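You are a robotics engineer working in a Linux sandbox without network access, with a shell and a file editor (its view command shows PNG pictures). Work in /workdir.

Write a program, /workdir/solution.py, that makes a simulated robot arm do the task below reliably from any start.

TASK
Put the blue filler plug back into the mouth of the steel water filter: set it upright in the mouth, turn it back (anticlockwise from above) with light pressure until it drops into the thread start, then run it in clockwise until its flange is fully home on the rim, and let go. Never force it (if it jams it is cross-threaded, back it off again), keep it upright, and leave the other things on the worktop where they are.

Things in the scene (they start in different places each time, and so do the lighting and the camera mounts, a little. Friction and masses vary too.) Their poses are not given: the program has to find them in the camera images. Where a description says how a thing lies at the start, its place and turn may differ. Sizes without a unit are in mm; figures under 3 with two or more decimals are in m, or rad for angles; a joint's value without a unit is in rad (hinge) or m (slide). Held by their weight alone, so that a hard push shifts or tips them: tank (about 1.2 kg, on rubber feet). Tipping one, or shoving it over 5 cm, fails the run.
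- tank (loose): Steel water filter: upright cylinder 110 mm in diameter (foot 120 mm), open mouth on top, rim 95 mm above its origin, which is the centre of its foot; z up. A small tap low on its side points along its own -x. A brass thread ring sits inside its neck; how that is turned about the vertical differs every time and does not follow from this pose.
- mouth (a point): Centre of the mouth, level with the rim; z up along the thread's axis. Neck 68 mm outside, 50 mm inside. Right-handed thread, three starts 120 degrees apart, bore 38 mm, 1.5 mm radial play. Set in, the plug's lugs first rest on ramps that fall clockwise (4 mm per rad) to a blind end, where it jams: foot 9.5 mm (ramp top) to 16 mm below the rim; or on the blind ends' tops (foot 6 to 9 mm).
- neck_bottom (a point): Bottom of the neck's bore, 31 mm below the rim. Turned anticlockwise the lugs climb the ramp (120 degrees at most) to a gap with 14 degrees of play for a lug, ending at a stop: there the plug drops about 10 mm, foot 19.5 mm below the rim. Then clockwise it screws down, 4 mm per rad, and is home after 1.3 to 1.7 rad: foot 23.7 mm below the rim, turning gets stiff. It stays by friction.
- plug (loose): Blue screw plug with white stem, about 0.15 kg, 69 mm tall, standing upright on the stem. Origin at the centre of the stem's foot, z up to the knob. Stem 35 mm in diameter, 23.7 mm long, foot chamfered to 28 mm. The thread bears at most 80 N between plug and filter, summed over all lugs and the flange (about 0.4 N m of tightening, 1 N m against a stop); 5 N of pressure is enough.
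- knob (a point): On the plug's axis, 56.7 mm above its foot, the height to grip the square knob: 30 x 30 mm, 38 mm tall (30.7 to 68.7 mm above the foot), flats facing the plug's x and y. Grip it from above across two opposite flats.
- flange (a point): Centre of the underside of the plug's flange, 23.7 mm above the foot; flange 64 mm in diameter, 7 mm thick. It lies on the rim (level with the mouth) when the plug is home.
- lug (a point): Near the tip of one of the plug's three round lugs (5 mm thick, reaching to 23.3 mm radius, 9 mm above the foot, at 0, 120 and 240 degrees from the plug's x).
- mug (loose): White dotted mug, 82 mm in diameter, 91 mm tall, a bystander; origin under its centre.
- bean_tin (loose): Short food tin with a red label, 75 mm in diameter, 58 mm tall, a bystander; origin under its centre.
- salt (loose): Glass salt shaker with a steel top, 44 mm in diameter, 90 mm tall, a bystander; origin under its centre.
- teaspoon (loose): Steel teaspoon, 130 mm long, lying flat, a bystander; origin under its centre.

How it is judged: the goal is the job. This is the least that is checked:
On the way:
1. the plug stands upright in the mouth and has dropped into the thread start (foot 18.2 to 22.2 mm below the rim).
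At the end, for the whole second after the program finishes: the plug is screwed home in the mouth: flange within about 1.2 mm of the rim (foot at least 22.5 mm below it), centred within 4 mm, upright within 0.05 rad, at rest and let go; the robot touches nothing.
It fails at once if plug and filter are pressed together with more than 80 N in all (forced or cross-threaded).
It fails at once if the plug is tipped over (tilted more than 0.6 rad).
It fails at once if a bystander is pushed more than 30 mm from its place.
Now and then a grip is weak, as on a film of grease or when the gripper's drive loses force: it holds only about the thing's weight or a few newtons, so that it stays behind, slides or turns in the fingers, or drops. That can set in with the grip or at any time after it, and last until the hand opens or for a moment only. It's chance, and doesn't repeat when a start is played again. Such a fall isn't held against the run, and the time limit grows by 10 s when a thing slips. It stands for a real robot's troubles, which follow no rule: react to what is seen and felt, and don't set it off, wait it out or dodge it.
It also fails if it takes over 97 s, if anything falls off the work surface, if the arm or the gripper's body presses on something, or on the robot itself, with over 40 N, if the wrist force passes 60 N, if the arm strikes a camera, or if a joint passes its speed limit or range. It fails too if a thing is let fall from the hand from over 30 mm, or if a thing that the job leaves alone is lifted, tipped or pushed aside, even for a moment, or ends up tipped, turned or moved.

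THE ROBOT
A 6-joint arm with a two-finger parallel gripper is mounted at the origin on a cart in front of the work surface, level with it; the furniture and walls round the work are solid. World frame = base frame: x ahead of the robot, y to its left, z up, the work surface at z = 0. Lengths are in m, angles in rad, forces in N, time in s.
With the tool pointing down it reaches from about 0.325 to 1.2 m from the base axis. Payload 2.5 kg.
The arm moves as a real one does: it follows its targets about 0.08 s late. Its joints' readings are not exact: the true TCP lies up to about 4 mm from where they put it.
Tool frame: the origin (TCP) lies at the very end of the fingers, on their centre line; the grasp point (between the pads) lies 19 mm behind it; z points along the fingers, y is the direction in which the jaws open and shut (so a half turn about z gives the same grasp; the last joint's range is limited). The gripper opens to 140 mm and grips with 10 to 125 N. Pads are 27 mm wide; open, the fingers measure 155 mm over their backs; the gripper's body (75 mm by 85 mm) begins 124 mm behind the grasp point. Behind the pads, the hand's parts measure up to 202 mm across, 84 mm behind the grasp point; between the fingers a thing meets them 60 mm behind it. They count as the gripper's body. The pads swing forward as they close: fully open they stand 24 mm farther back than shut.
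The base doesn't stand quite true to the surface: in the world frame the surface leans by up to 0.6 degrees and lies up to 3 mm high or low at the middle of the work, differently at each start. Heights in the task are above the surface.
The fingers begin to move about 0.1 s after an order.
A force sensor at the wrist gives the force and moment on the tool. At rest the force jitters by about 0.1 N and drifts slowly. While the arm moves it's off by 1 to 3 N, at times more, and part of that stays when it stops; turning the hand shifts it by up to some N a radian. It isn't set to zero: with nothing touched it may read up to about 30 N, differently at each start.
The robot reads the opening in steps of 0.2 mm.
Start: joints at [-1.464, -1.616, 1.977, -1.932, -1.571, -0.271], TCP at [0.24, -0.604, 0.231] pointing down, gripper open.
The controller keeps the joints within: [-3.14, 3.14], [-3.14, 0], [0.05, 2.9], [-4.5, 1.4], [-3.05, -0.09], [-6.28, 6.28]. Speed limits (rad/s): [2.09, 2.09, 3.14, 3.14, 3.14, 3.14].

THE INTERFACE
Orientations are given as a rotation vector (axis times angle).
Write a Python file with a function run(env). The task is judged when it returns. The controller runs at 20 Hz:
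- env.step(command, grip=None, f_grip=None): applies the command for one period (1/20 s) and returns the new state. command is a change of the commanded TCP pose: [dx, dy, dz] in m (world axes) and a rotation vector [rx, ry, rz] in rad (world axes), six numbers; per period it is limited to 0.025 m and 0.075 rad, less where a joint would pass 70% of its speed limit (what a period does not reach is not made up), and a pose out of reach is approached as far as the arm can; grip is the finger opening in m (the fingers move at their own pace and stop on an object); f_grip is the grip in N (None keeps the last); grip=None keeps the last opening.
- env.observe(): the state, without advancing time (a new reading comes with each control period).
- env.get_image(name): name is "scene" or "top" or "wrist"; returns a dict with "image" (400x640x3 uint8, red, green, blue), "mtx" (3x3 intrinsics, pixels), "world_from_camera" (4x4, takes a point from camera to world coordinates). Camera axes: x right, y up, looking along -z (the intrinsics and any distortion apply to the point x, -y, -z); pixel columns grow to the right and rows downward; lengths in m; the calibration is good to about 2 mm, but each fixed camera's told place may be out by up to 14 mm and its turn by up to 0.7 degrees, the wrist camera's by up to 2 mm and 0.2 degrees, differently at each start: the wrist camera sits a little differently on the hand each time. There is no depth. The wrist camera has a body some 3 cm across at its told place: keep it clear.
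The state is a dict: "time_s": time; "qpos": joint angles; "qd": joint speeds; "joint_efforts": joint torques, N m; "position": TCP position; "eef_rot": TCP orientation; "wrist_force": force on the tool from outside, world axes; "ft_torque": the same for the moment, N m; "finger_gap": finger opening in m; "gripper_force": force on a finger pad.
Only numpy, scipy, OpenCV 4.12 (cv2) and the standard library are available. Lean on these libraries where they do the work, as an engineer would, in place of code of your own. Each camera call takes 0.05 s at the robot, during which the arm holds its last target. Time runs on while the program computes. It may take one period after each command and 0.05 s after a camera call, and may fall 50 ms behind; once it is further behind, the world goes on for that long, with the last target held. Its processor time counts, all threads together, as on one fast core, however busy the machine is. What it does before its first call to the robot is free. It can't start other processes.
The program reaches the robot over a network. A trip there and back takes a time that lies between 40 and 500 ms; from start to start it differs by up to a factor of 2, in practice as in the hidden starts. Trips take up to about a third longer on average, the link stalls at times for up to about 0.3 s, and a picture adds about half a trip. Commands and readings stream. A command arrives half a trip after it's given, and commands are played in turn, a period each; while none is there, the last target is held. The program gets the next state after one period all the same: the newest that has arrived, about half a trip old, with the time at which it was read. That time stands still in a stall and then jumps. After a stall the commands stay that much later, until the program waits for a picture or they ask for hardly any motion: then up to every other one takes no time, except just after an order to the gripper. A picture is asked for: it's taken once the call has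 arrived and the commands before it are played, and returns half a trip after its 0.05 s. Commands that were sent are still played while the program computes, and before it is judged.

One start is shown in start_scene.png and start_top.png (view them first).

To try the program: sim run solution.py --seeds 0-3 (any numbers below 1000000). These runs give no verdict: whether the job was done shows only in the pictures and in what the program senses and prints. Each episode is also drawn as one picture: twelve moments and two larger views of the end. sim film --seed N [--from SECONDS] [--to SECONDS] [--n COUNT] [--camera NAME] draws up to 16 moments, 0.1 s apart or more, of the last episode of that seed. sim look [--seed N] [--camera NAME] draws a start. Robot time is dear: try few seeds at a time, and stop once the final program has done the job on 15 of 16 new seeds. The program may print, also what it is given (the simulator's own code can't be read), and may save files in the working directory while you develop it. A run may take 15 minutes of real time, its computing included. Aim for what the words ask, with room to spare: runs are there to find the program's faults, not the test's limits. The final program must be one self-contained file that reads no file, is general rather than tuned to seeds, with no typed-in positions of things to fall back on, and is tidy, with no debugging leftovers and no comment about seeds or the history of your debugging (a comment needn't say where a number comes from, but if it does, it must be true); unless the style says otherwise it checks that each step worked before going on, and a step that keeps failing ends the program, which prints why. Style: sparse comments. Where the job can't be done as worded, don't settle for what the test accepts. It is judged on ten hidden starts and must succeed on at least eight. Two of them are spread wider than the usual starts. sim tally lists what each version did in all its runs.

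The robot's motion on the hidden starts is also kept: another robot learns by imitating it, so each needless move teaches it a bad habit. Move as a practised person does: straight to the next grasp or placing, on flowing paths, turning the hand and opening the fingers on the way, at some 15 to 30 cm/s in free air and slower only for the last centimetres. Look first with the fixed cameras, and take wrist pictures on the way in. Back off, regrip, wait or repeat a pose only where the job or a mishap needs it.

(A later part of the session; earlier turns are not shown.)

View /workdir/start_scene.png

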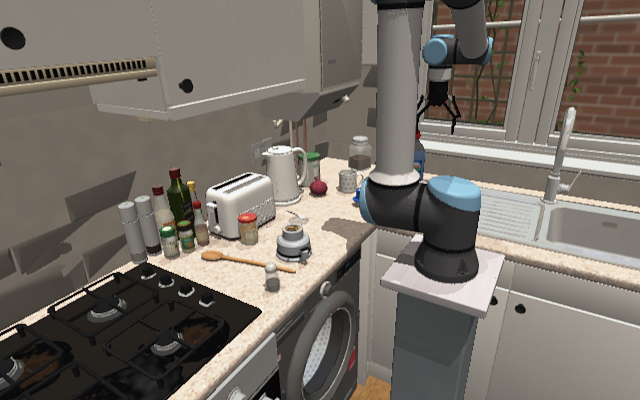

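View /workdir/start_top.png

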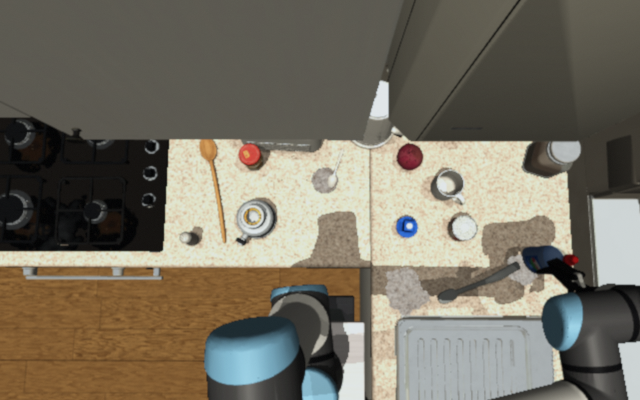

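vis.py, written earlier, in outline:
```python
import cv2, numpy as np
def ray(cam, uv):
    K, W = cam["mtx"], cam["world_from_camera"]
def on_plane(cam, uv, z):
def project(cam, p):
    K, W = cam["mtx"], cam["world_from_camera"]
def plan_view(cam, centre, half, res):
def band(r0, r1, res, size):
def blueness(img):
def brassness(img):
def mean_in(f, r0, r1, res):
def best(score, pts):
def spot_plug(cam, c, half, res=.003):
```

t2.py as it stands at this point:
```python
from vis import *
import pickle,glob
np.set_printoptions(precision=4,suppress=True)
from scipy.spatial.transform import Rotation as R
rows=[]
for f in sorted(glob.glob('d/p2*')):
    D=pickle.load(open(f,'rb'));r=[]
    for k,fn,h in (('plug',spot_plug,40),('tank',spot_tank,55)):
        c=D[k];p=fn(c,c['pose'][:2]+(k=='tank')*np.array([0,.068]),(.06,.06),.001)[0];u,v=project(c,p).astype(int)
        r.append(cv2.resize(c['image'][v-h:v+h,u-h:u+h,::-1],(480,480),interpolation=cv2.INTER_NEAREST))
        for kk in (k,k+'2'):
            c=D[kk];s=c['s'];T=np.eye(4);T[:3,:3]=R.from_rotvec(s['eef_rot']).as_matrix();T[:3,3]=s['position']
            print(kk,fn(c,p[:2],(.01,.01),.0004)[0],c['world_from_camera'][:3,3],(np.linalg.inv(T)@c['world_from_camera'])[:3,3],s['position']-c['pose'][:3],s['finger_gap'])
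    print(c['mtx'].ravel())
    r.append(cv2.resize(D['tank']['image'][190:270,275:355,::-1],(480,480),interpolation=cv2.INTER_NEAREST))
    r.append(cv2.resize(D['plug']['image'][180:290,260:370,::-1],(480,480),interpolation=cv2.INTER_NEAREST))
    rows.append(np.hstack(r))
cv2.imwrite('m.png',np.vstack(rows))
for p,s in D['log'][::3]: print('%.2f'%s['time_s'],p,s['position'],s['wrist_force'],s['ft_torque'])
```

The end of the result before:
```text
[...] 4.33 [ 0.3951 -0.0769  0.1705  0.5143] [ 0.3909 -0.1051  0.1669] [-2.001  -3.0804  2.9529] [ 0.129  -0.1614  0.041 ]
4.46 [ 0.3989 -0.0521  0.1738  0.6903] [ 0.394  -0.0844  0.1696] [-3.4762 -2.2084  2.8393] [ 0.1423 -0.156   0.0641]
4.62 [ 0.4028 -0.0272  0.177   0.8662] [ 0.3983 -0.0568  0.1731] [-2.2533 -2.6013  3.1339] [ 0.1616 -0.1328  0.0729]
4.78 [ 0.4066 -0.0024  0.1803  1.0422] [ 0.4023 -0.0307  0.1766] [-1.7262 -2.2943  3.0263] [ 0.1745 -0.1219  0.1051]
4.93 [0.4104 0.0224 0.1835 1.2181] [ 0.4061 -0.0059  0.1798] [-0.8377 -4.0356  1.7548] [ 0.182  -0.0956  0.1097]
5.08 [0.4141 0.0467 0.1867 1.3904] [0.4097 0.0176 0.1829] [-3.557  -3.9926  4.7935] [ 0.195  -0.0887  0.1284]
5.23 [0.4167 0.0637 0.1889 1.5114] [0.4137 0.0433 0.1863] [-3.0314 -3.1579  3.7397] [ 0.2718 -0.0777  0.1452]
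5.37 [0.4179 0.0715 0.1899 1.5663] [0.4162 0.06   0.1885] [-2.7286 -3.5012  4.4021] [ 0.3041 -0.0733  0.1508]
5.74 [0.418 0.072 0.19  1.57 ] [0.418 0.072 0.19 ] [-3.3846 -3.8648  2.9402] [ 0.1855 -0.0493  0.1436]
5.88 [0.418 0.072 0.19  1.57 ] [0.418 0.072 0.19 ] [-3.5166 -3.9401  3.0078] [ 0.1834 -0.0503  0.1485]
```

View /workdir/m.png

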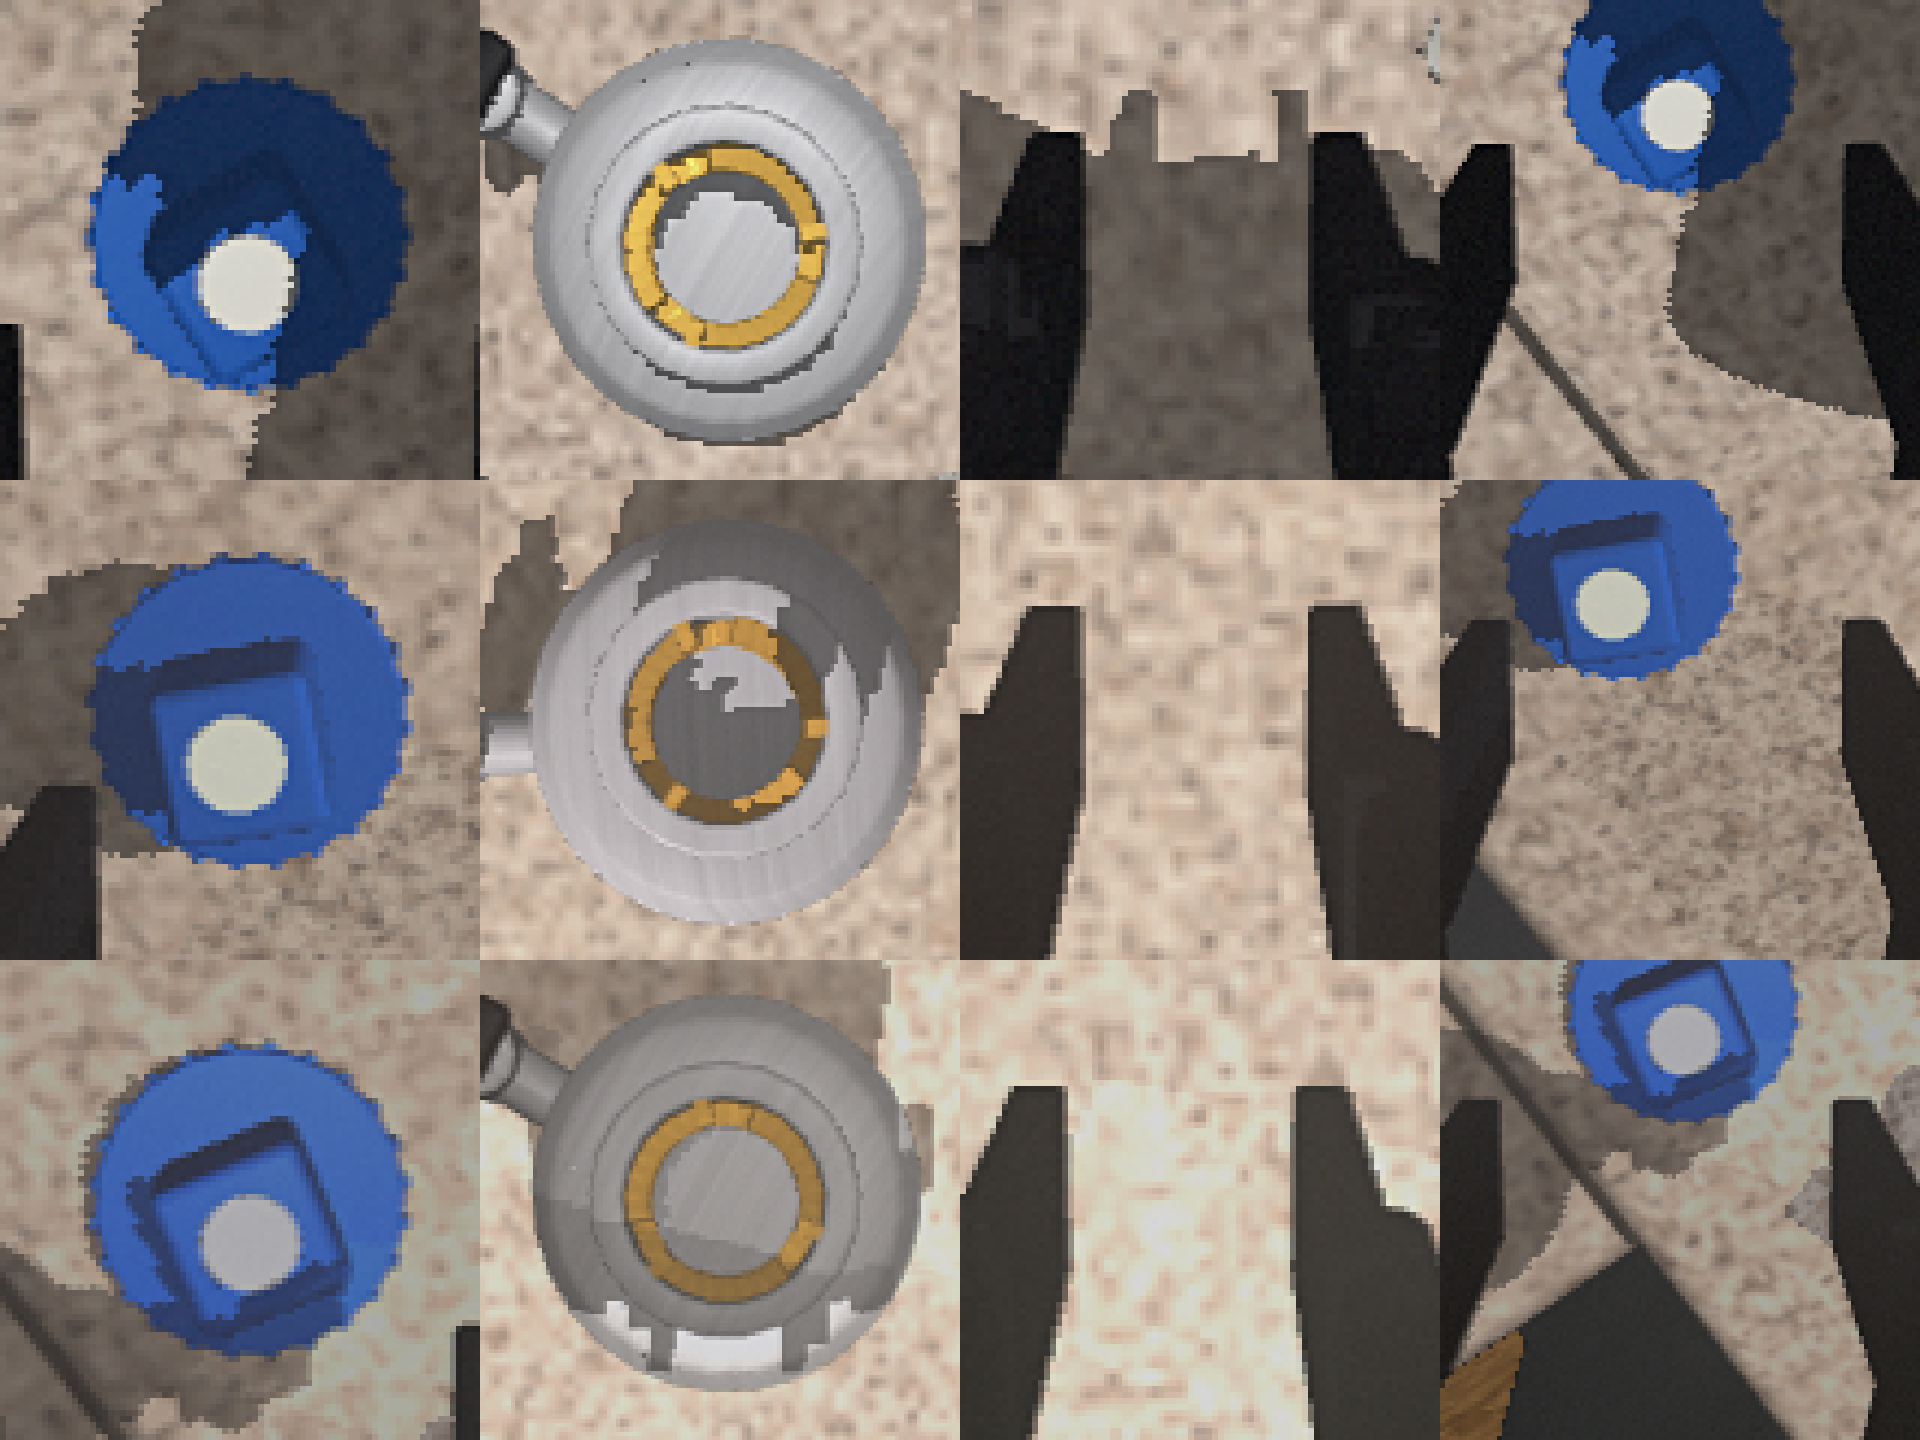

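```bash
cd /workdir; cat > t3.py <<'E'
import pickle,glob,numpy as np
np.set_printoptions(precision=3,suppress=True,linewidth=150)
from scipy.spatial.transform import Rotation as R
for f in sorted(glob.glob('d/p2*')):
    D=pickle.load(open(f,'rb'))
    L=[D['start']['s']]+[s for p,s in D['log'][50::6]]+[D['tank2']['s']]
    for s in L:
        r=R.from_rotvec(s['eef_rot']).inv(); print('%.2f q6 %.2f'%(s['time_s'],s['qpos'][5]),s['wrist_force'],r.apply(s['wrist_force']),r.apply(s['ft_torque']))
    print()
E
python3 t3.py; python3 -c "import matplotlib" 
```

```text
0.38 q6 -0.27 [  3.325   6.439 -10.693] [-4.758 -5.465 10.693] [ 0.087 -0.193 -0.051]
3.40 q6 -0.28 [ -0.079   5.423 -10.712] [-3.113 -4.441 10.712] [ 0.028 -0.11  -0.046]
3.70 q6 -0.42 [ -0.622   4.527 -10.414] [-2.494 -3.828 10.415] [ 0.013 -0.101 -0.036]
4.01 q6 -0.71 [ -2.012   5.627 -10.967] [-2.545 -5.407 10.968] [ 0.054 -0.103 -0.036]
4.31 q6 -1.00 [ -2.608   3.078 -11.249] [-1.747 -3.637 11.249] [ 0.018 -0.09  -0.03 ]
4.61 q6 -1.29 [ -2.267   1.415 -10.667] [-1.054 -2.456 10.667] [-0.009 -0.087 -0.024]
4.91 q6 -1.57 [ -1.328  -1.494 -10.495] [-1.987 -0.214 10.495] [-0.06  -0.125 -0.027]
5.21 q6 -1.85 [ -1.056  -3.859 -11.739] [-4.001  0.01  11.739] [-0.069 -0.091 -0.032]
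5.71 q6 -2.06 [ -0.424  -3.339 -10.775] [-3.34  -0.421 10.775] [-0.096 -0.132 -0.029]
6.14 q6 -2.06 [ -0.5    -3.224 -10.861] [-3.225 -0.497 10.861] [-0.096 -0.129 -0.038]

0.25 q6 -0.27 [ 7.168 -1.263  1.6  ] [ 3.818 -6.197 -1.599] [ 0.036  0.032 -0.037]
3.27 q6 -0.66 [ 4.97  -4.262  0.986] [ 6.259  1.922 -0.987] [-0.189  0.07  -0.118]
3.58 q6 -0.89 [ 5.376 -4.831  1.269] [ 5.645  4.514 -1.268] [-0.078  0.039 -0.123]
3.88 q6 -1.10 [ 4.392 -6.494  2.191] [ 2.318  7.49  -2.191] [-0.096  0.017 -0.093]
4.17 q6 -1.30 [ 3.848 -8.096  0.472] [-1.719  8.798 -0.471] [-0.118 -0.012 -0.047]
4.47 q6 -1.50 [ 6.396 -6.985  2.171] [-2.317  9.183 -2.169] [-0.14  -0.049  0.019]
4.78 q6 -1.70 [ 7.49  -8.666  1.928] [-6.801  9.217 -1.927] [-0.141  0.021  0.079]
5.23 q6 -1.83 [ 7.405 -9.388  1.796] [-9.382  7.413 -1.796] [-0.126 -0.089  0.137]
5.62 q6 -1.83 [ 7.336 -9.535  1.561] [-9.529  7.343 -1.561] [-0.118 -0.101  0.135]

0.33 q6 -0.27 [-1.491 -1.317  3.106] [ 0.674  1.872 -3.106] [0.097 0.061 0.062]
3.38 q6 -0.37 [-2.699 -1.572  2.825] [-1.349  2.817 -2.825] [0.03  0.147 0.05 ]
3.68 q6 -0.50 [-4.158 -0.678  2.316] [-3.496  2.35  -2.316] [0.019 0.151 0.033]
3.98 q6 -0.74 [-3.453 -3.371  4.27 ] [-3.118  3.683 -4.27 ] [ 0.055  0.155 -0.001]
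4.28 q6 -0.98 [-4.312 -1.642  3.322] [-4.586  0.5   -3.322] [ 0.073  0.185 -0.037]
4.58 q6 -1.21 [-4.234 -3.185  2.725] [-5.294  0.199 -2.726] [ 0.047  0.202 -0.076]
4.88 q6 -1.44 [-1.06  -3.847  3.885] [-3.758  1.341 -3.885] [ 0.009  0.204 -0.11 ]
5.17 q6 -1.65 [-2.134 -2.613  2.889] [-3.087 -1.361 -2.889] [-0.011  0.243 -0.135]
5.69 q6 -1.82 [-3.241 -3.83   2.997] [-3.832 -3.237 -2.997] [-0.047  0.188 -0.148]
6.15 q6 -1.82 [-3.239 -3.902  3.236] [-3.905 -3.236 -3.235] [-0.046  0.185 -0.145]

Traceback (most recent call last):
  File "<string>", line 1, in <module>
    import matplotlib
ModuleNotFoundError: No module named 'matplotlib'
```

```bash
cd /workdir; cat >> vis.py <<'E'
from scipy.optimize import least_squares
from scipy.ndimage import map_coordinates
def sample(cam, field, pts):
    uv = project(cam, pts)
    return map_coordinates(field, [uv[..., 1], uv[..., 0]], order=1, mode="nearest")
def fit_circle(cam, field, centre, radius, span, angles=None, step=.08):
    """Fit a level circle to where `field` falls off outwards. Returns centre (on the given plane), radius, share of good."""
    if angles is None: angles = np.linspace(0, 2 * np.pi, 120, endpoint=False)
    out = np.stack([np.cos(angles), np.sin(angles), 0 * angles], -1)
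    centre = np.array(centre, float)
    for _ in range(2):
        r = radius + np.arange(-span, span, 1e-4)
        prof = sample(cam, field, centre + out[:, None] * r[:, None])
        fall = prof[:, :-14] - prof[:, 14:]
        w = np.maximum(fall - .6 * fall.max(1, keepdims=True), 0) + 1e-12
        edge = centre[:2] + out[:, :2] * (w @ r[7:-7] / w.sum(1))[:, None]
        ok = fall.max(1) > step
        if ok.sum() < 12: return centre, radius, 0.
        miss = lambda x: (np.linalg.norm(edge[ok] * 1e3 - x[:2], axis=1) - x[2])
        x = least_squares(miss, np.r_[centre[:2], radius] * 1e3, loss="cauchy", f_scale=.5).x
        centre[:2], radius, span = x[:2] / 1e3, x[2] / 1e3, .003
    return centre, radius, np.sum(abs(miss(x)) < 1.) / len(angles)
def slide(cam, p, z):
    o = cam["world_from_camera"][:3, 3]
    return o + (p - o) * (z - o[2]) / (p[2] - o[2])
def knob_yaw(cam, top):
    img = np.log(cam["image"].astype(np.float32)[..., 2] + 20)
    yaws = np.radians(np.arange(0, 360, 1.5))
    n = np.stack([np.cos(yaws), np.sin(yaws), 0 * yaws], -1)[:, None, None]
    t = np.stack([-np.sin(yaws), np.cos(yaws), 0 * yaws], -1)[:, None, None]
    along = np.linspace(-.011, .011, 23)[:, None]
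    across = np.arange(.0115, .0181, .0005)[:, None, None]
    score = 0
    for dz in (0, -.038):
        prof = sample(cam, img, top + [0, 0, dz] + n * across + t * along)
        d = np.clip(prof[:, 2:] - prof[:, :-2], -.1, .1)
        score = score + (d.mean(2) ** 2).sum(1)
    score = score.reshape(4, -1).sum(0)
    return yaws[np.argmax(score)], score
E
cat > t2.py <<'E'
from vis import *
import pickle,glob,time
np.set_printoptions(precision=4,suppress=True,linewidth=150)
rows=[]
for f in sorted(glob.glob('d/p2*')):
    D=pickle.load(open(f,'rb'));r=[]
    for k in ('plug','plug2'):
        c=D[k];p=spot_plug(c,c['pose'][:2],(.1,.1),.002)[0]; img=c['image'].astype(np.float32); b=blueness(img)
        fl=fit_circle(c,np.clip(b,0,.3),p,.032,.006)
        dot=fit_circle(c,-b,[*fl[0][:2],.0687],.009,.004)
        y,sc=knob_yaw(c,dot[0])
        print(k,fl,dot,np.degrees(y),sc.max()/np.median(sc))
        im=cv2.resize(c['image'][:,:,::-1],None,fx=6,fy=6,interpolation=cv2.INTER_NEAREST)
        for dz in (0,-.038):
            q=dot[0]+np.array([[.0212*np.cos(y+a),.0212*np.sin(y+a),dz] for a in np.radians([45,135,225,315])])
            for uv in project(c,q): cv2.circle(im,tuple((uv*6+3).astype(int)),3,(0,0,255),-1)
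        u,v=(project(c,p)*6).astype(int); r.append(im[v-200:v+200,u-200:u+200])
    for k in ('tank','tank2'):
        c=D[k];p=spot_tank(c,c['pose'][:2]+[0,.068],(.1,.1),.002)[0]; img=c['image'].astype(np.float32); b=brassness(img)
        print(k,fit_circle(c,b,p,.025,.004),fit_circle(c,-b,p,.019,.004))
    rows.append(np.hstack(r))
cv2.imwrite('m.png',np.vstack(rows))
E
python3 t2.py
```

View /workdir/m.png

```text
plug (array([ 0.4487, -0.2724,  0.031 ]), np.float64(0.03222474480892097), np.float64(0.8833333333333333)) (array([ 0.448 , -0.2721,  0.0687]), np.float64(0.009422070123238117), np.float64(1.0)) 85.5 5.1303606
plug2 (array([ 0.4487, -0.2724,  0.031 ]), np.float64(0.03223158091101014), np.float64(0.925)) (array([ 0.448 , -0.2721,  0.0687]), np.float64(0.009403592328872692), np.float64(1.0)) 85.5 4.5989585
tank (array([0.4612, 0.0125, 0.088 ]), np.float64(0.025350054373876843), np.float64(0.9833333333333333)) (array([0.4616, 0.0126, 0.088 ]), np.float64(0.018904645363072216), np.float64(1.0))
tank2 (array([0.4613, 0.0125, 0.088 ]), np.float64(0.025323382106148207), np.float64(0.975)) (array([0.4616, 0.0126, 0.088 ]), np.float64(0.018895301511410362), np.float64(1.0))
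plug (array([ 0.3395, -0.2856,  0.031 ]), np.float64(0.032198351924350783), np.float64(0.9)) (array([ 0.3387, -0.2845,  0.0687]), np.float64(0.009314121566112882), np.float64(1.0)) 64.5 4.055356
plug2 (array([ 0.3395, -0.2854,  0.031 ]), np.float64(0.03218395012593757), np.float64(0.8916666666666667)) (array([ 0.3387, -0.2845,  0.0687]), np.float64(0.009284948805611188), np.float64(1.0)) 66.0 4.29315
tank (array([0.4662, 0.1364, 0.088 ]), np.float64(0.02504887645993889), np.float64(0.9583333333333334)) (array([0.4661, 0.1359, 0.088 ]), np.float64(0.018712404955463273), np.float64(1.0))
tank2 (array([0.4663, 0.1363, 0.088 ]), np.float64(0.025068530382568375), np.float64(0.975)) (array([0.4662, 0.1359, 0.088 ]), np.float64(0.018697530613689513), np.float64(1.0))
plug (array([ 0.3743, -0.2396,  0.031 ]), np.float64(0.031637885720762315), np.float64(0.9333333333333333)) (array([ 0.3739, -0.2396,  0.0687]), np.float64(0.009157388359018121), np.float64(1.0)) 78.0 5.8666973
plug2 (array([ 0.3741, -0.2401,  0.031 ]), np.float64(0.031642337834211484), np.float64(0.95)) (array([ 0.3736, -0.2401,  0.0687]), np.float64(0.009108586057519255), np.float64(1.0)) 78.0 6.059494
tank (array([0.4177, 0.1341, 0.088 ]), np.float64(0.025092067810131354), np.float64(0.9916666666666667)) (array([0.4179, 0.1343, 0.088 ]), np.float64(0.0187953862609312), np.float64(1.0))
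tank2 (array([0.4179, 0.1337, 0.088 ]), np.float64(0.0250895146891889), np.float64(0.9833333333333333)) (array([0.418 , 0.1339, 0.088 ]), np.float64(0.018724684955789595), np.float64(1.0))
```

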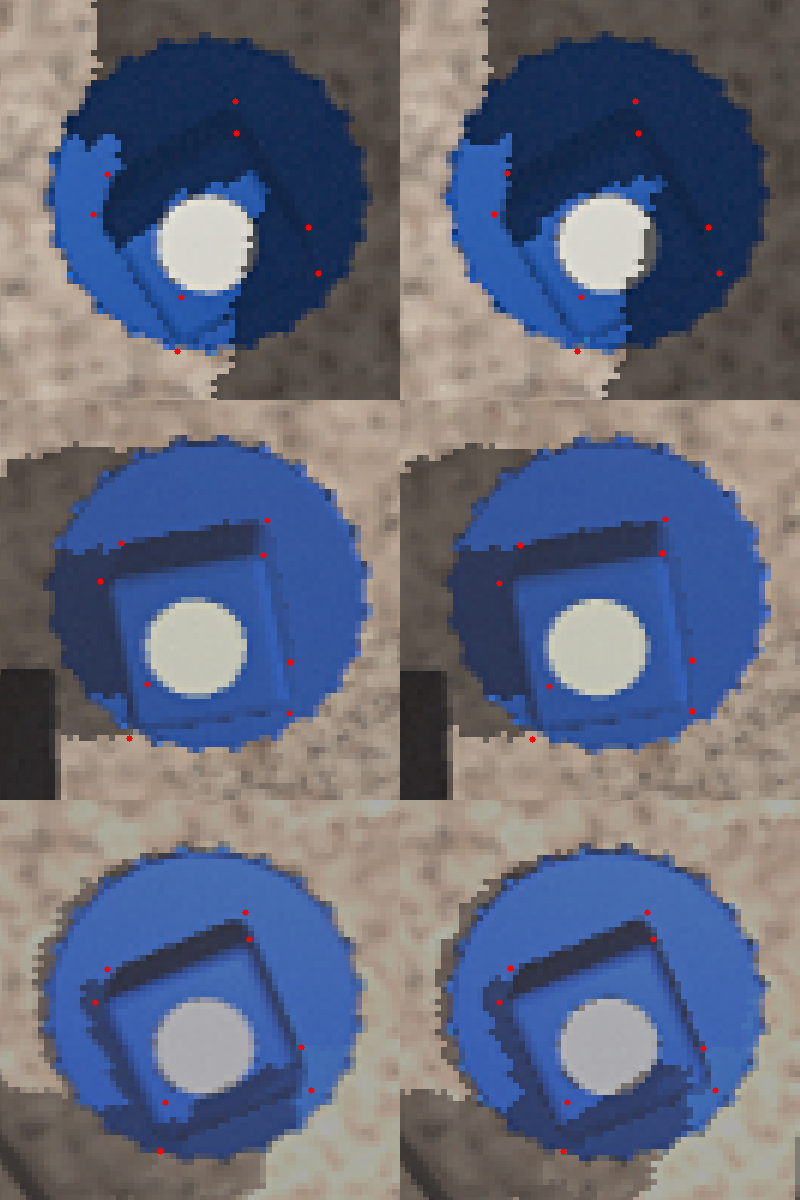

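```bash
cd /workdir; cat > p3.py <<'E'
import pickle,os
def run(env):
    D={}
    a=Arm(env)
    try: job(env,a,D)
    finally:
        D['log']=a.log
        pickle.dump(D,open('d/p3_%02d.pkl'%len(os.listdir('d')),'wb'))
def job(env,a,D):
    np.set_printoptions(precision=4,suppress=True)
    def pic(k,n='wrist'):
        D[k]=env.get_image(n); D[k]['s']=env.observe(); D[k]['pose']=a.pose.copy(); return D[k]
    c=pic('top','top')
    p0=spot_plug(c,(.48,-.05),(.22,.55))[0]; t=spot_tank(c,(.48,-.05),(.22,.55))[0]
    y=-.6
    a.move([p0[0],p0[1],.15,y],grip=.06)
    c=pic('plug')
    p=spot_plug(c,p0[:2],(.1,.1),.002)[0]; img=c['image'].astype(np.float32); b=img[...,2]-img[...,0]
    fl=fit_circle(c,b,p,.032,.006,step=15); dot=fit_circle(c,img[...,0],[*fl[0][:2],.0687],.009,.004,step=15)
    ky=knob_yaw(c,dot[0])[0]; y=y+(ky-y)%(np.pi/2); print(fl,dot,y)
    t[:2]+=(fl[0]-p0)[:2]
    g=fl[0]
    a.move([g[0],g[1],.12,y],[g[0],g[1],.1,y],[g[0],g[1],.04,y],speed=.15)
    a.hold(.8,grip=.0,f_grip=30); pic('grip')
    a.move([g[0],g[1],.17,y],[g[0],g[1],.17,y],[t[0],t[1]-.068,.16,1.57])
    c=pic('tank'); img=c['image'].astype(np.float32); b=img[...,2]-img[...,0]
    p=spot_tank(c,t[:2],(.1,.1),.002)[0]
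    m=fit_circle(c,-b,p,.025,.004,step=15); m2=fit_circle(c,b,p,.019,.004,step=15);print(m,m2)
    h=a.pose[:3]+[0,0,.0687-.04]
    dot=fit_circle(c,img[...,0],h,.009,.006,step=15); fl=fit_circle(c,b,a.pose[:3]+[0,0,-.009],.032,.006,np.pi/2+np.linspace(-1.7,1.7,90),step=15)
    off=dot[0][:2]-a.pose[:2];print(dot,fl,off,fl[0][:2]-a.pose[:2])
    m=(m[0]+m2[0])[:2]/2; q=m-off
    a.move([*q,.16,1.57],[*q,.137,1.57],speed=.12)
    a.hold(.3); F0=np.mean([s['wrist_force'] for _,s in a.log[-3:]],0); T0=a.s['ft_torque']
    D['n0']=len(a.log);D['F0']=F0;D['T0']=T0;D['m']=m
    while a.s['wrist_force'][2]-F0[2]<3 and a.pose[2]>.11:
        a.step(a.pose+[0,0,-.00025,0])
    a.hold(.4); pic('set')
    def turn(w,n,stop):
        nonlocal off
        for i in range(n):
            F=a.s['wrist_force']-F0; T=a.s['ft_torque'][2]-T0[2]
            if stop(F,T,i): break
            dy=w*DT*(np.clip(F[2]/3,.1,1) if w>0 else 1)
            o2=Rotation.from_euler('z',dy).apply([*off,0])[:2]
            a.step(a.pose+[*(off-o2),np.clip((F[2]-5)*.00004,-.0004,.0004)+.004*dy,dy]); off=o2
    turn(.4,200,lambda F,T,i: abs(T)>.35 or a.pose[2]<.135-.018 or np.abs(F).max()>25)
    turn(0,20,lambda *a:0); pic('drop')
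    T0=a.s['ft_torque']
    turn(-.3,130,lambda F,T,i: abs(T)>.2 or np.abs(F).max()>25)
    a.hold(.5); pic('home')
    a.hold(.6,grip=.06); pic('open')
    a.move(a.pose+[0,0,.06,0]); pic('end')
E
cat > show.py <<'E'
import pickle,sys,numpy as np
np.set_printoptions(precision=2,suppress=True,linewidth=170,sign=' ',floatmode='fixed')
from scipy.spatial.transform import Rotation as R
D=pickle.load(open(sys.argv[1],'rb'));k=int(sys.argv[2])
for p,s in D['log'][D['n0']::k]:
    m=R.from_rotvec(s['eef_rot']).as_matrix();y=np.arctan2(m[1,0],m[0,0]); y=p[3]+(y-p[3]+np.pi)%(2*np.pi)-np.pi
    print('%.2f'%s['time_s'],(p[:2]-D['m'])*1e3,'z %.2f %.2f yaw %.3f %.3f'%(p[2]*1e3,s['position'][2]*1e3,p[3],y),s['wrist_force']-D['F0'],'%.3f %.3f %.3f'%tuple(s['ft_torque']-D['T0']),'%.1f %.1f'%(s['finger_gap']*1e3,s['gripper_force']))
E
cat vis.py arm.py p3.py > probe.py; sim run probe.py --seeds 0; python3 show.py $(ls d/p3*|tail -1) 2
```

```text
seed 0: ran (20.72 s, 0.06 s of it while the program computed)
  peaks (forces smoothed over 0.04 s; joint_speed as a share of its limit): {'wrist_N': 13.41, 'joint_speed': 0.38}
  printed:
    (array([ 0.4487, -0.2724,  0.031 ]), np.float64(0.03217091030411389), np.float64(0.8583333333333333)) (array([ 0.448 , -0.272 ,  0.0687]), np.float64(0.009071652005791993), np.float64(0.925)) -0.07853981633974472
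    (array([0.4614, 0.0124, 0.088 ]), np.float64(0.025183332972566263), np.float64(0.8916666666666667)) (array([0.4616, 0.0128, 0.088 ]), np.float64(0.01904094995698584), np.float64(0.9916666666666667))
    (array([ 0.4653, -0.0561,  0.1887]), np.float64(0.00922165302389959), np.float64(1.0)) (array([ 0.4654, -0.0549,  0.151 ]), np.float64(0.031937157142000926), np.float64(0.7333333333333333)) [ 0.0006 -0.0027] [ 0.0007 -0.0015]
seed 0 drawn, picture: /workdir/pics/film_5_0.png
1 run
8.53 [-0.56  2.74] z 136.75 136.88 yaw 1.570 1.570 [-0.13  0.15  0.12] 0.004 0.001 -0.007 28.9 29.6
8.62 [-0.56  2.74] z 136.25 136.86 yaw 1.570 1.570 [-0.11 -0.12  0.22] 0.010 0.007 -0.002 28.9 29.6
8.72 [-0.56  2.74] z 135.75 136.55 yaw 1.570 1.570 [ 0.33  0.17  0.23] 0.004 0.004 -0.004 28.9 29.6
8.83 [-0.56  2.74] z 135.25 136.03 yaw 1.570 1.570 [-0.05  0.17 -0.10] 0.003 0.004 -0.007 28.9 29.6
8.93 [-0.56  2.74] z 134.75 135.50 yaw 1.570 1.570 [-0.42  0.19  0.07] 0.013 0.006 -0.006 28.9 29.6
9.03 [-0.56  2.74] z 134.25 135.03 yaw 1.570 1.570 [ 0.04 -0.08  0.52] 0.008 0.004 -0.010 28.9 29.6
9.13 [-0.56  2.74] z 133.75 134.54 yaw 1.570 1.570 [ 0.06  0.04  0.22] 0.010 -0.000 -0.006 28.9 29.6
9.23 [-0.56  2.74] z 133.25 134.03 yaw 1.570 1.570 [-0.09  0.16 -0.03] 0.010 0.000 -0.006 28.9 29.6
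9.33 [-0.56  2.74] z 132.75 133.55 yaw 1.570 1.570 [ 0.18  0.18  0.00] 0.010 0.004 -0.003 28.9 29.6
9.43 [-0.56  2.74] z 132.25 133.05 yaw 1.570 1.570 [ 0.30 -0.07  0.69] -0.079 -0.053 -0.004 28.9 29.6
9.53 [-0.56  2.74] z 131.75 132.68 yaw 1.570 1.570 [ 0.57 -0.40  0.96] -0.200 -0.151 -0.005 28.9 29.7
9.63 [-0.56  2.74] z 131.25 132.26 yaw 1.570 1.570 [ 1.33 -1.11  0.50] -0.455 -0.384 -0.001 28.9 29.7
9.73 [-0.56  2.74] z 130.75 131.86 yaw 1.570 1.570 [ 1.20 -1.39  0.43] -0.570 -0.456 0.002 28.9 29.7
9.83 [-0.56  2.74] z 130.25 131.39 yaw 1.570 1.570 [ 1.36 -1.67  0.77] -0.657 -0.512 0.003 28.9 29.7
9.92 [-0.56  2.74] z 129.75 130.98 yaw 1.570 1.570 [ 1.41 -1.59  0.59] -0.702 -0.557 0.000 28.9 29.7
10.03 [-0.56  2.74] z 129.25 130.45 yaw 1.570 1.570 [ 1.69 -1.54  0.45] -0.751 -0.589 0.000 28.9 29.7
10.13 [-0.56  2.74] z 128.75 129.92 yaw 1.570 1.570 [ 1.82 -1.91  0.62] -0.791 -0.597 -0.005 28.9 29.7
10.22 [-0.56  2.74] z 128.25 129.53 yaw 1.570 1.570 [ 1.30 -2.09  0.82] -0.889 -0.578 0.006 28.9 29.7
10.33 [-0.56  2.74] z 127.75 128.93 yaw 1.570 1.570 [ 1.68 -2.47  0.62] -0.968 -0.552 -0.007 28.9 29.7
10.43 [-0.56  2.74] z 127.25 128.41 yaw 1.570 1.570 [ 1.57 -2.57  0.89] -1.022 -0.522 -0.001 28.9 29.7
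10.53 [-0.56  2.74] z 126.75 127.98 yaw 1.570 1.570 [ 1.42 -2.65  1.02] -1.064 -0.509 -0.004 28.9 29.7
10.62 [-0.56  2.74] z 126.25 127.56 yaw 1.570 1.570 [ 1.47 -2.85  1.06] -1.097 -0.499 -0.005 28.9 29.7
10.73 [-0.56  2.74] z 125.75 126.93 yaw 1.570 1.570 [ 1.46 -2.96  0.90] -1.129 -0.488 -0.000 28.9 29.7
10.82 [-0.56  2.74] z 125.25 126.49 yaw 1.570 1.570 [ 1.28 -3.20  0.99] -1.148 -0.484 -0.005 28.9 29.7
10.93 [-0.56  2.74] z 124.75 125.99 yaw 1.570 1.570 [ 1.36 -3.02  0.87] -1.163 -0.482 -0.004 28.9 29.7
11.03 [-0.56  2.74] z 124.25 125.47 yaw 1.570 1.570 [ 1.39 -3.11  1.18] -1.176 -0.482 -0.002 28.9 29.7
11.12 [-0.56  2.74] z 123.75 125.08 yaw 1.570 1.570 [ 0.12 -2.99  4.27] -1.081 -0.089 0.017 28.9 30.0
11.23 [-0.56  2.74] z 123.75 124.76 yaw 1.570 1.570 [-1.75 -2.06  9.55] -0.831 0.612 0.017 28.9 30.6
11.33 [-0.56  2.74] z 123.75 124.53 yaw 1.570 1.570 [-3.86 -1.84 14.23] -0.583 1.346 0.019 28.9 31.1
11.43 [-0.56  2.74] z 123.75 124.52 yaw 1.570 1.570 [-3.86 -1.49 14.19] -0.560 1.402 0.019 28.9 31.1
11.53 [-0.56  2.74] z 123.75 124.55 yaw 1.570 1.570 [-3.95 -1.80 14.26] -0.572 1.385 0.016 28.9 31.1
11.82 [-0.67  2.71] z 124.64 124.55 yaw 1.610 1.570 [-3.70 -1.83 13.79] -0.571 1.375 0.017 28.9 31.1
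11.93 [-0.78  2.69] z 125.42 124.90 yaw 1.650 1.590 [ 2.44 -2.93  5.21] -0.851 -0.735 -0.072 28.9 30.1
12.03 [-0.88  2.65] z 125.50 125.39 yaw 1.690 1.625 [ 1.94 -3.04  1.27] -0.955 -0.648 -0.030 28.9 29.8
12.12 [-0.91  2.64] z 125.22 125.73 yaw 1.702 1.662 [ 3.27 -3.13  0.87] -1.089 -0.998 -0.029 28.9 29.7
12.22 [-0.94  2.63] z 124.92 125.77 yaw 1.711 1.693 [ 3.55 -2.95  2.15] -0.998 -1.188 -0.030 28.9 29.8
12.32 [-1.03  2.60] z 124.87 125.62 yaw 1.745 1.706 [ 3.08 -2.33  4.65] -0.857 -1.008 -0.052 28.9 30.1
12.43 [-1.13  2.56] z 125.03 125.51 yaw 1.785 1.724 [ 3.01 -1.63  6.19] -0.653 -1.068 -0.072 28.9 30.3
12.52 [-1.23  2.51] z 125.30 125.61 yaw 1.825 1.756 [ 4.13 -1.29  5.75] -0.583 -1.318 -0.076 28.9 30.2
12.62 [-1.33  2.46] z 125.49 125.79 yaw 1.865 1.794 [ 5.20 -2.11  4.95] -0.733 -1.727 -0.070 28.9 30.1
12.72 [-1.43  2.40] z 125.59 126.03 yaw 1.905 1.837 [ 6.15 -3.08  3.74] -0.911 -1.959 -0.065 28.9 30.0
12.82 [-1.53  2.34] z 125.65 126.27 yaw 1.945 1.877 [ 6.72 -2.98  3.71] -0.886 -2.104 -0.068 28.9 30.0
12.93 [-1.62  2.28] z 125.74 126.39 yaw 1.985 1.917 [ 6.98 -3.37  4.46] -0.801 -2.079 -0.057 28.9 30.1
13.03 [-1.71  2.21] z 125.89 126.46 yaw 2.025 1.957 [ 7.12 -3.50  5.18] -0.700 -1.924 -0.058 28.9 30.1
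13.12 [-1.79  2.14] z 126.07 126.56 yaw 2.065 1.994 [ 6.50 -2.09  5.65] -0.596 -1.932 -0.071 28.9 30.1
13.22 [-1.88  2.07] z 126.29 126.72 yaw 2.105 2.034 [ 7.16 -2.46  5.70] -0.491 -2.033 -0.070 28.9 30.2
13.32 [-1.96  1.99] z 126.47 126.92 yaw 2.145 2.074 [ 8.27 -2.67  4.57] -0.473 -2.188 -0.068 28.9 30.1
13.43 [-2.04  1.91] z 126.56 127.11 yaw 2.185 2.117 [ 8.72 -1.88  3.73] -0.607 -2.312 -0.053 28.9 30.0
13.53 [-2.11  1.83] z 126.60 127.19 yaw 2.225 2.157 [ 8.78 -1.87  1.76] -0.561 -2.465 -0.036 28.9 29.9
13.62 [-2.15  1.79] z 126.40 127.23 yaw 2.246 2.197 [ 9.08 -1.66  1.30] -0.368 -2.607 -0.051 28.9 29.9
13.72 [-2.19  1.74] z 126.23 127.21 yaw 2.269 2.229 [ 9.80 -0.58  2.56] -0.099 -2.720 -0.059 28.9 30.0
13.82 [-2.25  1.65] z 126.25 127.13 yaw 2.306 2.252 [10.18 -0.41  4.32] 0.168 -2.834 -0.073 28.9 30.2
13.92 [-2.32  1.56] z 126.37 127.10 yaw 2.346 2.276 [ 10.32   0.04   4.84] 0.413 -2.868 -0.071 28.9 30.2
14.03 [-2.38  1.47] z 126.54 127.11 yaw 2.386 2.315 [ 10.43   0.67   4.07] 0.652 -2.871 -0.052 28.9 30.1
14.11 [-2.44  1.37] z 126.62 127.17 yaw 2.426 2.348 [ 10.92   1.02   3.19] 0.601 -2.742 -0.028 28.9 30.0
14.22 [-2.48  1.30] z 126.54 127.11 yaw 2.457 2.391 [ 10.88   0.92   0.80] 0.667 -2.585 -0.027 28.9 29.8
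14.32 [-2.49  1.28] z 126.21 127.07 yaw 2.465 2.431 [ 10.29   1.55   0.95] 0.787 -2.537 -0.026 28.9 29.8
14.43 [-2.50  1.24] z 125.95 126.94 yaw 2.479 2.458 [ 10.88   1.44   1.10] 0.800 -2.624 -0.023 28.9 29.8
14.52 [-2.53  1.19] z 125.75 126.71 yaw 2.498 2.467 [ 11.33   1.59   2.10] 0.741 -2.712 -0.026 28.9 29.9
14.62 [-2.56  1.13] z 125.59 126.45 yaw 2.522 2.482 [ 11.19   0.54   1.11] 0.553 -2.690 -0.023 28.9 29.9
14.72 [-2.57  1.10] z 125.33 126.21 yaw 2.536 2.505 [ 11.18   0.85   1.42] 0.707 -2.651 -0.047 28.9 29.9
14.81 [-2.60  1.04] z 125.16 126.07 yaw 2.559 2.522 [ 11.75   2.14   2.15] 0.894 -2.667 -0.086 28.9 29.9
14.92 [-2.62  0.97] z 125.01 125.84 yaw 2.584 2.539 [ 11.58   1.89   1.87] 1.127 -2.682 -0.108 28.9 29.9
15.03 [-2.64  0.93] z 124.66 125.36 yaw 2.598 2.565 [ 9.53  1.45 -0.94] 0.845 -2.011 -0.091 28.9 29.7
15.12 [-2.64  0.92] z 124.26 125.15 yaw 2.603 2.589 [ 9.76  3.30  0.90] 1.362 -2.036 -0.113 28.9 29.8
15.22 [-2.66  0.87] z 124.05 124.92 yaw 2.622 2.599 [ 10.74   3.58   2.10] 1.482 -2.243 -0.152 28.9 29.9
15.32 [-2.68  0.80] z 123.91 124.65 yaw 2.648 2.607 [ 9.78  3.59  1.17] 1.536 -1.978 -0.136 28.9 29.9
15.42 [-2.69  0.77] z 123.64 124.34 yaw 2.661 2.626 [ 9.42  2.15  0.99] 1.100 -1.811 -0.153 28.9 29.8
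15.53 [-2.70  0.71] z 123.46 124.14 yaw 2.683 2.651 [ 8.13  2.70  3.58] 1.205 -1.261 -0.332 28.9 30.1
15.61 [-2.72  0.65] z 123.49 124.01 yaw 2.703 2.662 [ 7.90  2.47  5.60] 1.159 -0.918 -0.424 28.9 30.3
15.72 [-2.72  0.65] z 123.54 123.90 yaw 2.703 2.689 [ 7.09  1.74  6.41] 0.723 -0.528 -0.452 28.9 30.4
15.82 [-2.72  0.65] z 123.62 123.89 yaw 2.703 2.702 [ 6.83  1.58  5.15] 0.635 -0.542 -0.444 28.9 30.3
15.92 [-2.72  0.65] z 123.63 123.93 yaw 2.703 2.702 [ 7.04  1.30  4.26] 0.563 -0.642 -0.420 28.9 30.2
16.02 [-2.72  0.65] z 123.56 123.93 yaw 2.703 2.702 [ 7.37  1.07  3.86] 0.501 -0.727 -0.399 28.9 30.2
16.12 [-2.72  0.65] z 123.47 123.93 yaw 2.703 2.702 [ 7.32  1.29  4.09] 0.518 -0.688 -0.407 28.9 30.2
16.22 [-2.72  0.65] z 123.43 123.90 yaw 2.703 2.703 [ 6.69  1.39  5.37] 0.580 -0.526 -0.405 28.9 30.3
16.32 [-2.72  0.65] z 123.47 123.84 yaw 2.703 2.702 [ 6.68  1.39  5.45] 0.597 -0.525 -0.396 28.9 30.3
16.40 [-2.72  0.65] z 123.50 123.84 yaw 2.703 2.702 [ 6.59  1.35  5.26] 0.597 -0.532 -0.399 28.9 30.3
16.52 [-2.72  0.65] z 123.52 123.87 yaw 2.703 2.703 [ 6.93  1.52  4.80] 0.561 -0.628 -0.396 28.9 30.3
16.83 [-2.71  0.70] z 123.43 123.85 yaw 2.688 2.703 [ 7.04  1.39  4.32] 0.538 -0.686 -0.406 28.9 30.3
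16.93 [-2.69  0.78] z 123.26 123.86 yaw 2.658 2.699 [ 7.29  0.75  4.36] 0.469 -0.567 -0.288 28.9 30.2
17.02 [-2.67  0.82] z 123.17 123.59 yaw 2.643 2.677 [ 7.17  0.13  1.66] 0.123 -0.824 -0.059 28.9 29.9
17.12 [-2.67  0.82] z 123.17 123.30 yaw 2.643 2.650 [ 5.78  0.39  0.95] 0.127 -0.306 0.005 28.9 29.9
17.23 [-2.67  0.82] z 123.17 123.10 yaw 2.643 2.643 [ 5.69 -0.15  0.19] 0.135 -0.247 0.017 28.9 29.9
17.33 [-2.67  0.82] z 123.17 123.10 yaw 2.643 2.643 [ 5.66  0.12 -0.02] 0.131 -0.244 0.022 28.9 29.9
17.43 [-2.67  0.82] z 123.17 123.07 yaw 2.643 2.643 [ 5.72  0.03 -0.08] 0.137 -0.251 0.012 28.9 29.9
17.74 [-2.67  0.82] z 123.17 123.11 yaw 2.643 2.643 [ 5.57  0.05  0.10] 0.134 -0.249 0.019 28.9 29.9
17.83 [-2.67  0.82] z 123.17 123.09 yaw 2.643 2.643 [ 5.56  0.15 -0.12] 0.134 -0.242 0.019 28.9 29.9
17.94 [-2.67  0.82] z 123.17 123.13 yaw 2.643 2.643 [ 5.43  0.04  1.63] 0.103 -0.158 0.025 41.0 0.0
18.04 [-2.67  0.82] z 123.17 123.17 yaw 2.643 2.643 [ 5.50  0.02  1.50] 0.107 -0.158 0.024 59.7 0.0
18.14 [-2.67  0.82] z 123.17 123.19 yaw 2.643 2.643 [ 5.54 -0.12  1.70] 0.110 -0.151 0.021 60.1 0.0
18.24 [-2.67  0.82] z 123.17 123.19 yaw 2.643 2.643 [ 5.58 -0.07  1.31] 0.104 -0.161 0.020 60.1 0.0
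18.57 [-2.67  0.82] z 123.88 123.18 yaw 2.643 2.643 [ 5.48 -0.02  1.69] 0.102 -0.159 0.022 60.1 0.0
18.67 [-2.67  0.82] z 129.52 123.25 yaw 2.643 2.643 [ 5.37 -0.10  1.00] 0.108 -0.152 0.017 60.1 0.0
18.77 [-2.67  0.82] z 140.82 125.26 yaw 2.643 2.643 [ 5.22 -0.30  0.75] 0.111 -0.150 0.023 60.1 0.0
18.88 [-2.67  0.82] z 157.76 133.30 yaw 2.643 2.643 [ 5.35  1.36  0.22] 0.107 -0.158 0.017 60.1 0.0
18.98 [-2.67  0.82] z 171.88 146.68 yaw 2.643 2.643 [ 4.94 -0.06 -0.41] 0.111 -0.155 0.024 60.1 0.0
19.07 [-2.67  0.82] z 180.35 163.29 yaw 2.643 2.643 [ 4.28 -0.36  1.10] 0.108 -0.171 0.025 60.1 0.0
19.18 [-2.67  0.82] z 183.17 175.38 yaw 2.643 2.643 [ 5.11  0.17  3.02] 0.104 -0.171 0.022 60.1 0.0
```

```bash
cd /workdir; cat > pz.py <<'E'
import pickle,sys,numpy as np,cv2
D=pickle.load(open(sys.argv[1],'rb'))
I=[cv2.resize(D[k]['image'][105:295,245:395,::-1],None,fx=3,fy=3,interpolation=cv2.INTER_NEAREST) for k in sys.argv[2:]]
cv2.imwrite('m.png',np.vstack([np.hstack(I[i:i+3]) for i in range(0,len(I),3)]))
E
python3 pz.py $(ls d/p3*|tail -1) grip tank set drop open end
```

View /workdir/m.png

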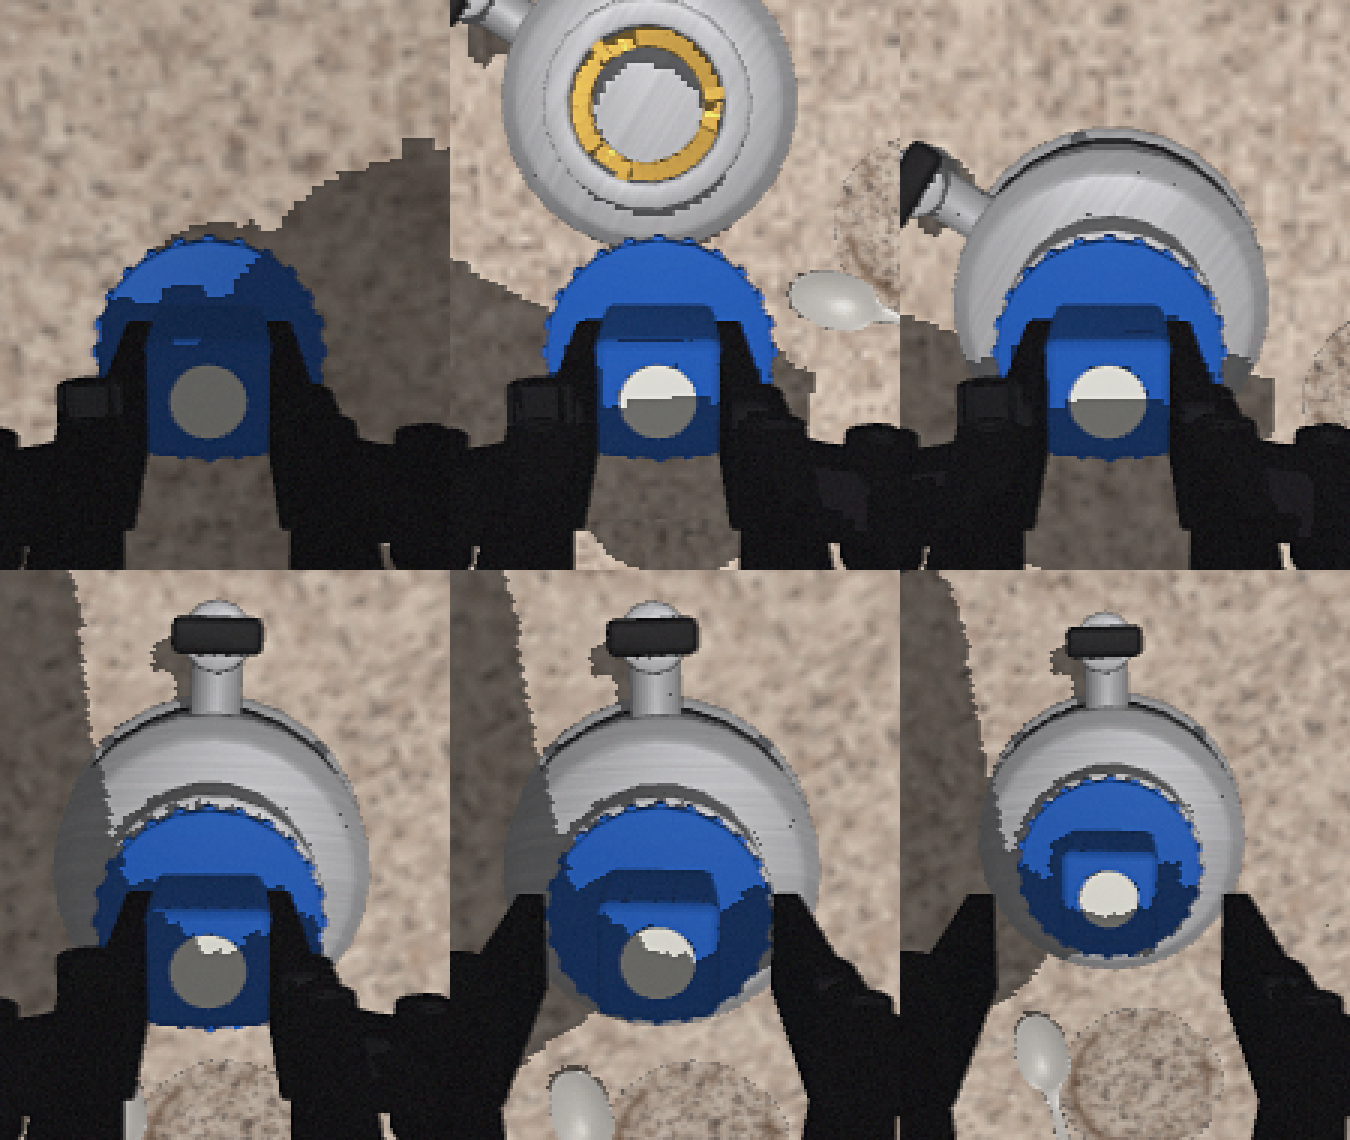

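```bash
cd /workdir; cat >> vis.py <<'E'
def outline(cam, field, centre, radius, span, angles):
    out = np.stack([np.cos(angles), np.sin(angles), 0 * angles], -1)
    r = radius + np.arange(-span, span, 1e-4)
    prof = sample(cam, field, centre + out[:, None] * r[:, None])
    fall = prof[:, :-14] - prof[:, 14:]
    w = np.maximum(fall - .5 * fall.max(1, keepdims=True), 0) + 1e-9
    pts = centre + out * (w @ r[7:-7] / w.sum(1))[:, None]
    return pts[fall.max(1) > 12]
def radial(cam, pts, centre, z):
    o = cam["world_from_camera"][:3, 3]
    return np.linalg.norm(o[:2] + (pts - o)[:, :2] * ((z - o[2]) / (pts[:, 2:] - o[2])) - centre, axis=1)
FULL=np.linspace(0,2*np.pi,144,endpoint=False)
def plug_edges(c,foot,arc=FULL):
    img=c['image'].astype(np.float32); b=img[...,2]-img[...,0]
    return outline(c,b,foot+[0,0,.0307],.032,.004,arc),outline(c,img[...,0],foot+[0,0,.0687],.009,.004,FULL[::2])
E
cat > t4.py <<'E'
from vis import *
import pickle,glob
np.set_printoptions(precision=4,suppress=True,linewidth=150)
def fit(c,foot,arc=FULL):
    for _ in range(2):
        f,d=plug_edges(c,foot,arc)
        rf=lambda x:(np.minimum(radial(c,f,x[:2]/1e3,x[2]/1e3+.0307),radial(c,f,x[:2]/1e3,x[2]/1e3+.0237))-.032)*1e3
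        rd=lambda x:(radial(c,d,x[:2]/1e3,x[2]/1e3+.0687)-.009)*1e3
        a=least_squares(rf,foot*1e3,loss='cauchy',f_scale=.5).x;b=least_squares(rd,foot*1e3,loss='cauchy',f_scale=.3).x
        foot=b/1e3
    return a,b,np.std(np.clip(rf(a),-1,1)),np.std(np.clip(rd(b),-1,1))
for fn in sorted(glob.glob('d/p[23]*')):
    D=pickle.load(open(fn,'rb'));print(fn)
    for k in ('plug','plug2','grip','tank','set','drop','open','end'):
        if k not in D or (k=='tank' and 'grip' not in D): continue
        c=D[k];P=c['pose']
        if k[:4]=='plug': print(k,*fit(c,spot_plug(c,P[:2],(.1,.1),.002)[0]*[1,1,0]))
        elif k=='end': print(k,*fit(c,P[:3]-[0,0,.1]))
        else:
            r=fit(c,P[:3]-[0,0,.04],P[3]+np.linspace(-1.7,1.7,90)); print(k,*r,r[0]-P[:3]*1e3,r[1]-P[:3]*1e3)
E
python3 t4.py
```

```text
d/p2_1.pkl
plug [ 448.3948 -272.2574    0.4032] [ 448.5831 -272.5571    3.3928] 0.5518208057000697 0.32294093310894245
plug2 [ 448.5114 -272.31      0.6642] [ 448.0817 -271.9824    0.1683] 0.5247464555569343 0.4066720602239158
d/p2_2.pkl
plug [ 339.1173 -285.1957    0.3325] [ 339.4066 -285.4252    4.7201] 0.577284949298768 0.12282643177979609
plug2 [ 339.1098 -285.0627   -0.2742] [ 339.4498 -285.433     4.9096] 0.5576193169479142 0.09531337522198488
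d/p2_3.pkl
plug [ 373.1004 -238.7809   -5.8577] [ 373.6599 -239.619    -0.9359] 0.5294069850777555 0.11234272989219414
plug2 [ 372.8291 -239.3451   -5.6705] [ 373.0689 -239.8306   -3.2298] 0.519861369734472 0.20957068505128287
d/p3_04.pkl
plug [ 448.3862 -272.2439    0.2991] [ 448.5894 -272.5627    3.4209] 0.5472592452379418 0.3271499861208006
grip [ 448.0912 -273.474     4.9088] [ 449.1801 -273.4284    5.6783] 0.6050291351964288 0.05518831823698623 [ -0.6023  -1.0817 -35.0912] [  0.4867  -1.036  -34.3217]
tank [465.307  -55.6335 121.5621] [465.3151 -54.4389 124.6785] 0.5682257923892948 0.06041881100879034 [  0.6135  -2.2412 -38.4379] [  0.6217  -1.0465 -35.3215]
set [462.3387  13.6575  85.5978] [462.3102  14.9598  89.1444] 0.5619819116178792 0.05514880831879614 [  1.4097  -1.6781 -38.1522] [  1.3811  -0.3758 -34.6056]
drop [460.5972  13.5245  86.1095] [459.2977  14.0032  88.6818] 0.5764878673446485 0.059748670917275856 [  1.8261   0.2731 -37.4006] [  0.5266   0.7518 -34.8283]
open [460.0945  13.5559  80.2648] [458.7228  14.2671  83.0789] 0.5507448225019684 0.08894848429007847 [  1.2792   0.1427 -42.9071] [ -0.0925   0.8539 -40.093 ]
end [460.2052  13.2836  76.5374] [459.854   13.4422  78.1881] 0.540166485853902 0.4689075128966139
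```

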